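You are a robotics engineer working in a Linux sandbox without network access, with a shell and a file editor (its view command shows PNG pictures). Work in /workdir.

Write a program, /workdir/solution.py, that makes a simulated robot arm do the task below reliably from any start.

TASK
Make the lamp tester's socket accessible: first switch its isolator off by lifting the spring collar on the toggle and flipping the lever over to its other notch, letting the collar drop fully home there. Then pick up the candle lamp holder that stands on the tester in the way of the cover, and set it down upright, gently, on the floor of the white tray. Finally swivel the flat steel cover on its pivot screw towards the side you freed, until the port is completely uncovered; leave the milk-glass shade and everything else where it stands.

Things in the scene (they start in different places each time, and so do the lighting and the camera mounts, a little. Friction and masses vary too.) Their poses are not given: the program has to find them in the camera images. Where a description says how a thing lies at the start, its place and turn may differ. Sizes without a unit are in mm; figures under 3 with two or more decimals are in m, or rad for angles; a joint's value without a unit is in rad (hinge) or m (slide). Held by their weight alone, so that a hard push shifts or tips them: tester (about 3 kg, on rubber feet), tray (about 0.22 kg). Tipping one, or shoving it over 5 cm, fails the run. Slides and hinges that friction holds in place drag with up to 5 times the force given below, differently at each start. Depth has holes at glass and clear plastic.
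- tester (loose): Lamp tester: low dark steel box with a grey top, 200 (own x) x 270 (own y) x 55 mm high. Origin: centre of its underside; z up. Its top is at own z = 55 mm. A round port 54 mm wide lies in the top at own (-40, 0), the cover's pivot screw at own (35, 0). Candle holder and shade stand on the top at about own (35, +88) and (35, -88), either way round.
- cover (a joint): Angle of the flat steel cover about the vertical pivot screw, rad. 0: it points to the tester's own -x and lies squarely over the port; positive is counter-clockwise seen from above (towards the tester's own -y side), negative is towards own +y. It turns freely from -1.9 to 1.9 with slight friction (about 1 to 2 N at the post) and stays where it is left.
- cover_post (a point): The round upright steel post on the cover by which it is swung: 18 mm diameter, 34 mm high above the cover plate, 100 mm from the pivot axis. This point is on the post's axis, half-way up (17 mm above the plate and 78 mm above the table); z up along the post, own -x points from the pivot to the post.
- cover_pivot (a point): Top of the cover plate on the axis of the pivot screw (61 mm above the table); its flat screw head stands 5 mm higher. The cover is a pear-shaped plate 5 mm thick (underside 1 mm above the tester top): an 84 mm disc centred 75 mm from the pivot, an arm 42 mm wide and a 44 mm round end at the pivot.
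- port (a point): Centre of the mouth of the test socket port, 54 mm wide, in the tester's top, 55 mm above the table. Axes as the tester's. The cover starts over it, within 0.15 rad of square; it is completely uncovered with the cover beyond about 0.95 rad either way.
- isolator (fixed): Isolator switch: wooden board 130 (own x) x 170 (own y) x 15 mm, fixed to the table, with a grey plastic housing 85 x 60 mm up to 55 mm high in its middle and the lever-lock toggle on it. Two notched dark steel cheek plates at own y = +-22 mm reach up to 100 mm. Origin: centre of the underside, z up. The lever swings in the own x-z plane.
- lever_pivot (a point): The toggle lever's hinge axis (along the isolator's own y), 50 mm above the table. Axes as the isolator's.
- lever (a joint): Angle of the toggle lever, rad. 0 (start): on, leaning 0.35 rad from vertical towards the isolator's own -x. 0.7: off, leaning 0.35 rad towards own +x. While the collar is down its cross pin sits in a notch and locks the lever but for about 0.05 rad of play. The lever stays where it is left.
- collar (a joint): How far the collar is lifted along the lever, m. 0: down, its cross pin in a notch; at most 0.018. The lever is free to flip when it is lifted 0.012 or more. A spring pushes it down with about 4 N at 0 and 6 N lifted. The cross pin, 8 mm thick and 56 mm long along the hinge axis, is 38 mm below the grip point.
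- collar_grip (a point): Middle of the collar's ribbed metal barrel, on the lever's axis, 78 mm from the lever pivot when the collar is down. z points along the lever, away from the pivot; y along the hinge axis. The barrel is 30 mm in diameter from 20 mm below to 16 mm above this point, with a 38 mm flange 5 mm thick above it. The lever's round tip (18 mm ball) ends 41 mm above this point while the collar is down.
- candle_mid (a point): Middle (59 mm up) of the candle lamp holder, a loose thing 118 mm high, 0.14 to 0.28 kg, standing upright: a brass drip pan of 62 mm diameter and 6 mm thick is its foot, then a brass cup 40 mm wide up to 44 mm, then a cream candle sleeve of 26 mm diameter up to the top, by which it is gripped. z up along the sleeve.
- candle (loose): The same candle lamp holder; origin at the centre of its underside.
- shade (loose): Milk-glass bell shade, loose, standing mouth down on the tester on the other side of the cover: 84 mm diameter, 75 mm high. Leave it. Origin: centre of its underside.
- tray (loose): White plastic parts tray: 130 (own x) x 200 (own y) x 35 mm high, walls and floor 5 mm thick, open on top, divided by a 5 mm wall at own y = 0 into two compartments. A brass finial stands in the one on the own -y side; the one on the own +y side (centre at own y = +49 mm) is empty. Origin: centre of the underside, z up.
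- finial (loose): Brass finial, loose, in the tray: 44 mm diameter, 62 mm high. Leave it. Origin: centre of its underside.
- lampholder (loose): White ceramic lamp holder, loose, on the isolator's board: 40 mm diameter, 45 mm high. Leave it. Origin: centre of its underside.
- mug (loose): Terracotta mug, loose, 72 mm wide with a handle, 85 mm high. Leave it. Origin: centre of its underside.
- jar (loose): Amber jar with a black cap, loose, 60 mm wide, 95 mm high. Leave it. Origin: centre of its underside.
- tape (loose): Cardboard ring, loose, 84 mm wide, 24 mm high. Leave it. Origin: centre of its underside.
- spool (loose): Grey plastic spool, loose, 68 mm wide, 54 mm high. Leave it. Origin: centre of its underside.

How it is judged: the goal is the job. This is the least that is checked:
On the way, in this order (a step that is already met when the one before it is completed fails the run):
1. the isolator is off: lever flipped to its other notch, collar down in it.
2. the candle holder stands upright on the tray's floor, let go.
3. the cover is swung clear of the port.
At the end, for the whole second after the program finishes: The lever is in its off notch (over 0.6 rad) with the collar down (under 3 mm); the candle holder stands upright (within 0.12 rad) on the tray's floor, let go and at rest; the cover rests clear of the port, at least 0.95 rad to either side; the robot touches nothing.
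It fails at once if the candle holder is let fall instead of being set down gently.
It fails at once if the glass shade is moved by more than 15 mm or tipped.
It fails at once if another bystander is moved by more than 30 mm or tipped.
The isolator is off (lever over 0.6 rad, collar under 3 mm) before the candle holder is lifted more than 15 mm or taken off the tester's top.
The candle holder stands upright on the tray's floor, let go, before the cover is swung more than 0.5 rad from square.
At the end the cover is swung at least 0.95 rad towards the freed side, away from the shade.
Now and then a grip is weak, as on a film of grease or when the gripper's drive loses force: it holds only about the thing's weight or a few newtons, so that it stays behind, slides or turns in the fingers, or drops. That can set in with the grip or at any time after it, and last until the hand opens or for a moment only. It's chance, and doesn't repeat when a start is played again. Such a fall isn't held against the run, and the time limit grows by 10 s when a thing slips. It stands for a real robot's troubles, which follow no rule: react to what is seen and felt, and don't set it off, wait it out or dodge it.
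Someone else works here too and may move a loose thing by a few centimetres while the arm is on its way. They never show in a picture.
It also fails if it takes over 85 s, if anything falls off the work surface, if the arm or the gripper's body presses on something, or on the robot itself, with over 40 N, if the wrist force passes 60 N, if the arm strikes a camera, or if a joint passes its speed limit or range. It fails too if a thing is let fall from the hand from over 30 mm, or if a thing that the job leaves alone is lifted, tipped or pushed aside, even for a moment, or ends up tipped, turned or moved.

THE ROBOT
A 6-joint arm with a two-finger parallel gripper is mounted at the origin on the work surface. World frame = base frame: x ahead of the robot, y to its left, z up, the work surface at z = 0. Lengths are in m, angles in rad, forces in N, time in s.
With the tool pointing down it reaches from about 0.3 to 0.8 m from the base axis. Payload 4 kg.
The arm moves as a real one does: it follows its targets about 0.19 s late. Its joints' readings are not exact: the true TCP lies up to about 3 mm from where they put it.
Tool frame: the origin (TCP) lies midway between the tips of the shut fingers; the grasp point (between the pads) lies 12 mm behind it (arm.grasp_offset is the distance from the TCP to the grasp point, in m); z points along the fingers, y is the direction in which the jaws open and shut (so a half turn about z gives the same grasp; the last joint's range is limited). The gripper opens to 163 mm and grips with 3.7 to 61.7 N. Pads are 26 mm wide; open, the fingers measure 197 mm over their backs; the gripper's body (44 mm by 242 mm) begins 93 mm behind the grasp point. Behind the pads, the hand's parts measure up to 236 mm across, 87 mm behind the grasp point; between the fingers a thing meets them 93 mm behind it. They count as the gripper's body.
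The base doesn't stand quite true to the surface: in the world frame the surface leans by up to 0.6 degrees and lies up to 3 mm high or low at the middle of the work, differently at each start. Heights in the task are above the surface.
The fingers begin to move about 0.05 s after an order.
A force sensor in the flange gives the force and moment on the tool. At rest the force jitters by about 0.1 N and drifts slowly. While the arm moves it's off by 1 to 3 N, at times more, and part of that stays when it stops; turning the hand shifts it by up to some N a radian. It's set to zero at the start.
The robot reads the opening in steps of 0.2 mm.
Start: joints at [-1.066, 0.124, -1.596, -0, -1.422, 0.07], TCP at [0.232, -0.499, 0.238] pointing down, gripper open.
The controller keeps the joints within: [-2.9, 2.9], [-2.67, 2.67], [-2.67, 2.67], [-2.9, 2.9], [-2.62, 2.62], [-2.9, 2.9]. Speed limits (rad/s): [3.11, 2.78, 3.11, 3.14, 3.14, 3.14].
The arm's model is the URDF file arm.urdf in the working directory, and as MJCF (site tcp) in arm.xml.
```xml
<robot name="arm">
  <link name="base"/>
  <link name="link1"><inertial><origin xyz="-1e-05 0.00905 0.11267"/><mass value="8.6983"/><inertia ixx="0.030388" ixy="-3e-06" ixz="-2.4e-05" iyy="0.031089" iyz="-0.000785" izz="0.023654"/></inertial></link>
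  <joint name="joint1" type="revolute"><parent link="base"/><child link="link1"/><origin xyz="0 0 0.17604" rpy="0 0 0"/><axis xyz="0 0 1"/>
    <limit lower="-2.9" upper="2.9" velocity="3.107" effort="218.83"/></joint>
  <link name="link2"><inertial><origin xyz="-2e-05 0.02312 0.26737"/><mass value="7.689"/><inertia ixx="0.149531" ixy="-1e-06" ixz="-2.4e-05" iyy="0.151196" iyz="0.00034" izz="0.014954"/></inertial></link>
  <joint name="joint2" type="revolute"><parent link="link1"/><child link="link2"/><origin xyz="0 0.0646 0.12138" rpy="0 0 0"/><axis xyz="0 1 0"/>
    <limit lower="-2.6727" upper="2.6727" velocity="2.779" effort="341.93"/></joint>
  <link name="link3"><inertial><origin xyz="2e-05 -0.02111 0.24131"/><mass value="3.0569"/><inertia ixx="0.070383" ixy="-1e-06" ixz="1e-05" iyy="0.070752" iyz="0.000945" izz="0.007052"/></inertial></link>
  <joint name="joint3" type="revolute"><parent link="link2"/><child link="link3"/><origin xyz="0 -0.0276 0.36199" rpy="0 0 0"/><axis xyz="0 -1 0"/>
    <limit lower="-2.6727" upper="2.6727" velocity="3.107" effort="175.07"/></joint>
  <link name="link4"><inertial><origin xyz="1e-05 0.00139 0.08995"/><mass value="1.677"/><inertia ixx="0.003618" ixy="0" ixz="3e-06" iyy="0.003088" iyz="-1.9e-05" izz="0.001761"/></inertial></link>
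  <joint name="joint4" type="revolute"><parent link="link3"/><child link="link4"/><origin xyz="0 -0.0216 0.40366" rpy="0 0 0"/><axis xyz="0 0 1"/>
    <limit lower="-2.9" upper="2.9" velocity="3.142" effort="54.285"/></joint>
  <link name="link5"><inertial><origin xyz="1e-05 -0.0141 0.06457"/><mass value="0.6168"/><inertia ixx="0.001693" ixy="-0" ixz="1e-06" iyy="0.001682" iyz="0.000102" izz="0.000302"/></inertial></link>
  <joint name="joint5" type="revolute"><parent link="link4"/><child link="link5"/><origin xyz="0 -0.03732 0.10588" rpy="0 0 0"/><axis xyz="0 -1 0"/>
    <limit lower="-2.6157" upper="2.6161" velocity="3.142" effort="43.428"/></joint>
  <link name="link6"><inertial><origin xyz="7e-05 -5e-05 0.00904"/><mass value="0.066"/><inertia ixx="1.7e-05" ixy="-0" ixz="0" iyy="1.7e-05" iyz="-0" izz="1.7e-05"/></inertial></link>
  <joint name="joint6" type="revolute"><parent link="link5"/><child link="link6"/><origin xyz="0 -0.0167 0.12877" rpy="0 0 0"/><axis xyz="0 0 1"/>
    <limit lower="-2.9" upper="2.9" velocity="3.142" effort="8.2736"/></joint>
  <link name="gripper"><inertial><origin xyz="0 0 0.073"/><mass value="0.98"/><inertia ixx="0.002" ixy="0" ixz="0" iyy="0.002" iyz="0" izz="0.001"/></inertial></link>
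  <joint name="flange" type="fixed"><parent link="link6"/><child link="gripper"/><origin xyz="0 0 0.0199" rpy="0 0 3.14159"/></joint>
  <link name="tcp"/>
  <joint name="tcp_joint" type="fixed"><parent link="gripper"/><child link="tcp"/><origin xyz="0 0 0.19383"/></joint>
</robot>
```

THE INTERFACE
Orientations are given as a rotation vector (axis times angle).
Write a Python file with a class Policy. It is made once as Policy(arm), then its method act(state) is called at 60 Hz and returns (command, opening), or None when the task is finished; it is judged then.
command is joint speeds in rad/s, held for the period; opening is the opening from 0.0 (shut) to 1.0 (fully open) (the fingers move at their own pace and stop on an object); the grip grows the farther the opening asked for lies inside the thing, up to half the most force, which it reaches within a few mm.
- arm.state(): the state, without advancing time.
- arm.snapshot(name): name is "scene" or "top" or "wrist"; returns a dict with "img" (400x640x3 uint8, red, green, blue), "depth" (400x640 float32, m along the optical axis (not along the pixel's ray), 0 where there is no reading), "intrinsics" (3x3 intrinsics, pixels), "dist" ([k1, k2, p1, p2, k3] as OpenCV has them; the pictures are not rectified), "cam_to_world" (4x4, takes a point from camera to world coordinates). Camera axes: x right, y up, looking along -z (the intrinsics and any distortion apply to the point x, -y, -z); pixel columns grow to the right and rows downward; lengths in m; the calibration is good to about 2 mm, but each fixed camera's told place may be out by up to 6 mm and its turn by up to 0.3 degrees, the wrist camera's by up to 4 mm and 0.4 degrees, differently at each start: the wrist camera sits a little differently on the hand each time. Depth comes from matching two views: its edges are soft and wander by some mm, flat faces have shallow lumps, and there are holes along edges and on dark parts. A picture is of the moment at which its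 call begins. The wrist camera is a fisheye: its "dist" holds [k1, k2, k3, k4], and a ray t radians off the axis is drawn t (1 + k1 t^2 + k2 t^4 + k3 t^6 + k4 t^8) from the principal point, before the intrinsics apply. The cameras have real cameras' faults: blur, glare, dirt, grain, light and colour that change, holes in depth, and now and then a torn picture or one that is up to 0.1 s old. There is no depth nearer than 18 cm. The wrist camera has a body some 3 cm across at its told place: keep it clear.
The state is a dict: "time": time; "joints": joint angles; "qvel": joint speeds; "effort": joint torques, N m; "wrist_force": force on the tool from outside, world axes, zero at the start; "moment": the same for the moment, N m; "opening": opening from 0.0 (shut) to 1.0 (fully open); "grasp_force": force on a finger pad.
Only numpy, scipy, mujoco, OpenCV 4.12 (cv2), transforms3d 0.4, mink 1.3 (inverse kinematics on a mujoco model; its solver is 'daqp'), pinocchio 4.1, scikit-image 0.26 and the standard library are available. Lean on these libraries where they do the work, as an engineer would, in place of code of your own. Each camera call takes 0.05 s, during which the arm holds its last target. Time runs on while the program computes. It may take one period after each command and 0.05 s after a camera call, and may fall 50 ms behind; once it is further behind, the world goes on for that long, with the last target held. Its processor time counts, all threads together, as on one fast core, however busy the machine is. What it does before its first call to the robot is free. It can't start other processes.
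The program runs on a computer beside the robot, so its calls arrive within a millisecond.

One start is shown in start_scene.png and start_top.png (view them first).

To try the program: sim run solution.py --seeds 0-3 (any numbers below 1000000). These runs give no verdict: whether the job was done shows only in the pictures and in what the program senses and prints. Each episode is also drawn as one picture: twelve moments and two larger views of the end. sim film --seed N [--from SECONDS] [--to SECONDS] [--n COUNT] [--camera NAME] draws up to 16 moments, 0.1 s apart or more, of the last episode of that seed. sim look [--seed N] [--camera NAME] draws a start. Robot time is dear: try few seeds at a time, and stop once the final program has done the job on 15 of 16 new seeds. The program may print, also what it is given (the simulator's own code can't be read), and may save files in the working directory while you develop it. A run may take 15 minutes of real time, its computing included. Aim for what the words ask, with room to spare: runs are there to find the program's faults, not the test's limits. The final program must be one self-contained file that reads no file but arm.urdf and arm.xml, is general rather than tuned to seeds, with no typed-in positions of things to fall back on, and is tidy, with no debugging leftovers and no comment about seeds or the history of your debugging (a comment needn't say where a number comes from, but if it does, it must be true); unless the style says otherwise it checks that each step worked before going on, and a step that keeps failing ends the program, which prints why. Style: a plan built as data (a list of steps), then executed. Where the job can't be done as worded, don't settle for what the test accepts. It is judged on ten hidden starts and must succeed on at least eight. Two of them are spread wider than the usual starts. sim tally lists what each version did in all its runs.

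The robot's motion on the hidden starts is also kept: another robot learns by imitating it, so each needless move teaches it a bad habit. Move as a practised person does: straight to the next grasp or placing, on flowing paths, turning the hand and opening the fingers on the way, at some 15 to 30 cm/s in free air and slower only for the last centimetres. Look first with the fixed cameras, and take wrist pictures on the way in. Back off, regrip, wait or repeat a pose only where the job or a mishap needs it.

View /workdir/start_scene.png

View /workdir/start_top.png

```bash
cd /workdir; ls -la; cat arm.xml; sim --help; nproc; python -V
```

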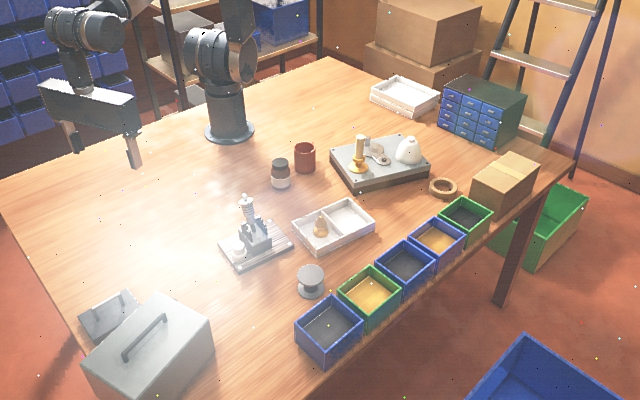

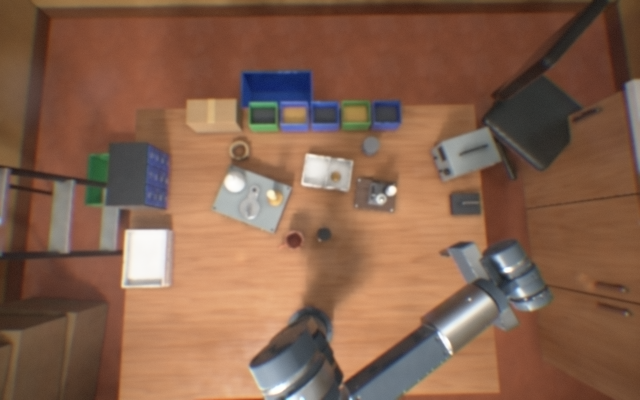

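```text
total 696
drwxr-xr-x  3 agent agent   4096 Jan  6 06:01 .
drwxr-xr-x 23 root  root    4096 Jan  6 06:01 ..
-rw-r--r--  1 agent agent   3061 Jan  1  1970 arm.urdf
-rw-r--r--  1 agent agent   2092 Jan  1  1970 arm.xml
drwxr-xr-x  2 agent agent   4096 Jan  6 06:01 pics
-rw-r--r--  1 agent agent 387716 Jan  1  1970 start_scene.png
-rw-r--r--  1 agent agent 299802 Jan  1  1970 start_top.png
<mujoco model="arm">
  <compiler angle="radian" eulerseq="XYZ"/>
  <worldbody>
    <body name="link1" pos="0 0 0.17604" euler="0 0 0">
      <joint name="joint1" axis="0 0 1" range="-2.9 2.9" armature="6.97"/>
      <inertial pos="-1e-05 0.00905 0.11267" mass="8.6983" fullinertia="0.030388 0.031089 0.023654 -3e-06 -2.4e-05 -0.000785"/>
      <body name="link2" pos="0 0.0646 0.12138" euler="0 0 0">
        <joint name="joint2" axis="0 1 0" range="-2.6727 2.6727" armature="19"/>
        <inertial pos="-2e-05 0.02312 0.26737" mass="7.689" fullinertia="0.149531 0.151196 0.014954 -1e-06 -2.4e-05 0.00034"/>
        <body name="link3" pos="0 -0.0276 0.36199" euler="0 0 0">
          <joint name="joint3" axis="0 -1 0" range="-2.6727 2.6727" armature="6.48"/>
          <inertial pos="2e-05 -0.02111 0.24131" mass="3.0569" fullinertia="0.070383 0.070752 0.007052 -1e-06 1e-05 0.000945"/>
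          <body name="link4" pos="0 -0.0216 0.40366" euler="0 0 0">
            <joint name="joint4" axis="0 0 1" range="-2.9 2.9" armature="0.36"/>
            <inertial pos="1e-05 0.00139 0.08995" mass="1.677" fullinertia="0.003618 0.003088 0.001761 0 3e-06 -1.9e-05"/>
            <body name="link5" pos="0 -0.03732 0.10588" euler="0 0 0">
              <joint name="joint5" axis="0 -1 0" range="-2.6157 2.6161" armature="0.337"/>
              <inertial pos="1e-05 -0.0141 0.06457" mass="0.6168" fullinertia="0.001693 0.001682 0.000302 -0 1e-06 0.000102"/>
              <body name="link6" pos="0 -0.0167 0.12877" euler="0 0 0">
                <joint name="joint6" axis="0 0 1" range="-2.9 2.9" armature="0.021"/>
                <inertial pos="7e-05 -5e-05 0.00904" mass="0.066" fullinertia="1.7e-05 1.7e-05 1.7e-05 -0 0 -0"/>
                <body name="gripper" pos="0 0 0.0199" euler="0 0 3.14159">
                  <inertial pos="0 0 0.073" mass="0.98" diaginertia="0.002 0.002 0.001"/>
                  <site name="tcp" pos="0 0 0.19383"/>
                </body>
              </body>
            </body>
          </body>
        </body>
      </body>
    </body>
  </worldbody>
</mujoco>usage: sim [-h] {run,look,film,tally} ...

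positional arguments:
  {run,look,film,tally}

options:
  -h, --help            show this help message and exit
4
Python 3.13.15
```

```bash
cd /workdir; for c in run look film tally; do sim $c --help; done; ls pics; which gcc; python -c "import matplotlib; print(matplotlib.__version__)"; pip list 2>/dev/null
```

```text
usage: sim run [-h] [--seeds SEEDS] [--film] program

positional arguments:
  program

options:
  -h, --help     show this help message and exit
  --seeds SEEDS
  --film
usage: sim look [-h] [--seed SEED] [--camera CAMERA]

options:
  -h, --help       show this help message and exit
  --seed SEED
  --camera CAMERA
usage: sim film [-h] [--seed SEED] [--from START] [--to STOP] [--n N]
                [--camera CAMERA]

options:
  -h, --help       show this help message and exit
  --seed SEED
  --from START
  --to STOP
  --n N
  --camera CAMERA
usage: sim tally [-h] [program]

positional arguments:
  program

options:
  -h, --help  show this help message and exit
which: no gcc in (/usr/local/sbin:/usr/local/bin:/usr/sbin:/usr/bin:/sbin:/bin)
Traceback (most recent call last):
  File "<string>", line 1, in <module>
    import matplotlib; print(matplotlib.__version__)
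    ^^^^^^^^^^^^^^^^^
ModuleNotFoundError: No module named 'matplotlib'
```

```bash
cd /workdir; mkdir -p data dev; cat > dev/probe.py <<'E'
import numpy as np, pickle, time, os
class Policy:
    def __init__(s, arm):
        s.arm=arm
        print([a for a in dir(arm) if not a.startswith('_')], arm.grasp_offset)
    def act(s, st):
        out={'st':st}
        for n in ['top','scene','wrist']:
            out[n]=s.arm.snapshot(n)
        out['top2']=s.arm.snapshot('top'); out['scene2']=s.arm.snapshot('scene')
        k=len([f for f in os.listdir('data') if f.startswith('p')])
        fn='data/p_%d.pkl'%time.time_ns()
        pickle.dump(out,open(fn,'wb')); print(fn)
        print(st)
        return None
E
time sim run dev/probe.py --seeds 0-3; ls data pics
```

```text
seed 0: ran (1.55 s)
  peaks (forces smoothed over 0.04 s; joint_speed as a share of its limit): {'wrist_N': 0.03, 'joint_speed': 0.0}
  printed:
    ['Unreachable', 'grasp_offset', 'snapshot', 'state'] 0.0115
    data/p_1799215331245198460.pkl
    {'time': 0.0, 'joints': array([-1.06571010e+00,  1.24332816e-01, -1.59702481e+00,  5.25475694e-05,
           -1.42180075e+00,  7.02690049e-02]), 'qvel': array([ 1.70190943e-03, -8.24595863e-04, -3.56353061e-03, -1.32388799e-03,
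           -2.71069592e-03, -6.67798933e-05]), 'effort': array([-9.19971156e-02, -3.70264036e+01,  2.35272038e+01, -8.59191868e-01,
            3.28566680e-03,  8.42368765e-03]), 'wrist_force': array([0., 0., 0.]), 'moment': array([-4.47078343e-05, -6.29053512e-04,  3.80521011e-04]), 'grasp_force': 0.0, 'opening': 0.9998530492285085}
seed 1: ran (1.55 s)
  peaks (forces smoothed over 0.04 s; joint_speed as a share of its limit): {'wrist_N': 0.03, 'joint_speed': 0.0}
  printed:
    ['Unreachable', 'grasp_offset', 'snapshot', 'state'] 0.0115
    data/p_1799215331437502449.pkl
    {'time': 0.0, 'joints': array([-1.06570084e+00,  1.24353020e-01, -1.59704412e+00,  3.66000578e-05,
           -1.42179629e+00,  7.03073158e-02]), 'qvel': array([-5.72054701e-04,  6.15327518e-04, -2.78503013e-03, -4.01861246e-05,
            3.51139736e-03,  2.56904471e-03]), 'effort': array([ 2.15799287e-01, -2.86081316e+01,  2.35276968e+01, -8.30598657e-01,
            2.47626839e-02,  1.96219186e-02]), 'wrist_force': array([0., 0., 0.]), 'moment': array([0.00729109, 0.00486044, 0.00274736]), 'grasp_force': 0.0, 'opening': 0.9998530492285085}
seed 2: ran (1.55 s)
  peaks (forces smoothed over 0.04 s; joint_speed as a share of its limit): {'wrist_N': 0.02, 'joint_speed': 0.0}
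  printed:
    ['Unreachable', 'grasp_offset', 'snapshot', 'state'] 0.0115
    data/p_1799215331343998765.pkl
    {'time': 0.0, 'joints': array([-1.06567506e+00,  1.24352446e-01, -1.59703564e+00,  5.14539258e-05,
           -1.42181269e+00,  7.03187925e-02]), 'qvel': array([-0.00104737, -0.00143492,  0.00184315,  0.00057679,  0.00181041,
           -0.00213865]), 'effort': array([-1.57647255e-01, -2.85655015e+01,  2.35273341e+01, -8.65499803e-01,
            7.67027645e-03, -1.51688717e-02]), 'wrist_force': array([0., 0., 0.]), 'moment': array([-0.00011193,  0.00105924,  0.00079876]), 'grasp_force': 0.0, 'opening': 0.9998530492285085}
seed 3: ran (1.62 s, 0.07 s of it while the program computed)
  peaks (forces smoothed over 0.04 s; joint_speed as a share of its limit): {'wrist_N': 0.02, 'joint_speed': 0.0}
  printed:
    ['Unreachable', 'grasp_offset', 'snapshot', 'state'] 0.0115
    data/p_1799215331476273046.pkl
    {'time': 0.0, 'joints': array([-1.06568754e+00,  1.24347478e-01, -1.59704876e+00,  5.03763557e-05,
           -1.42177534e+00,  7.02995877e-02]), 'qvel': array([-1.73311374e-03,  1.73506932e-03,  4.58292337e-04,  2.07030714e-03,
           -3.26704468e-05, -1.72430338e-03]), 'effort': array([-2.67204371e-01, -3.74334887e+01,  2.34786947e+01, -8.53795317e-01,
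           -3.37662885e-03, -3.01846622e-03]), 'wrist_force': array([0., 0., 0.]), 'moment': array([-0.00573987,  0.00089902,  0.00437565]), 'grasp_force': 0.0, 'opening': 0.9998530492285085}
4 run
data:
p_1799215331245198460.pkl
p_1799215331343998765.pkl
p_1799215331437502449.pkl
p_1799215331476273046.pkl

pics:

real	0m15.433s
user	0m0.039s
sys	0m0.000s
```

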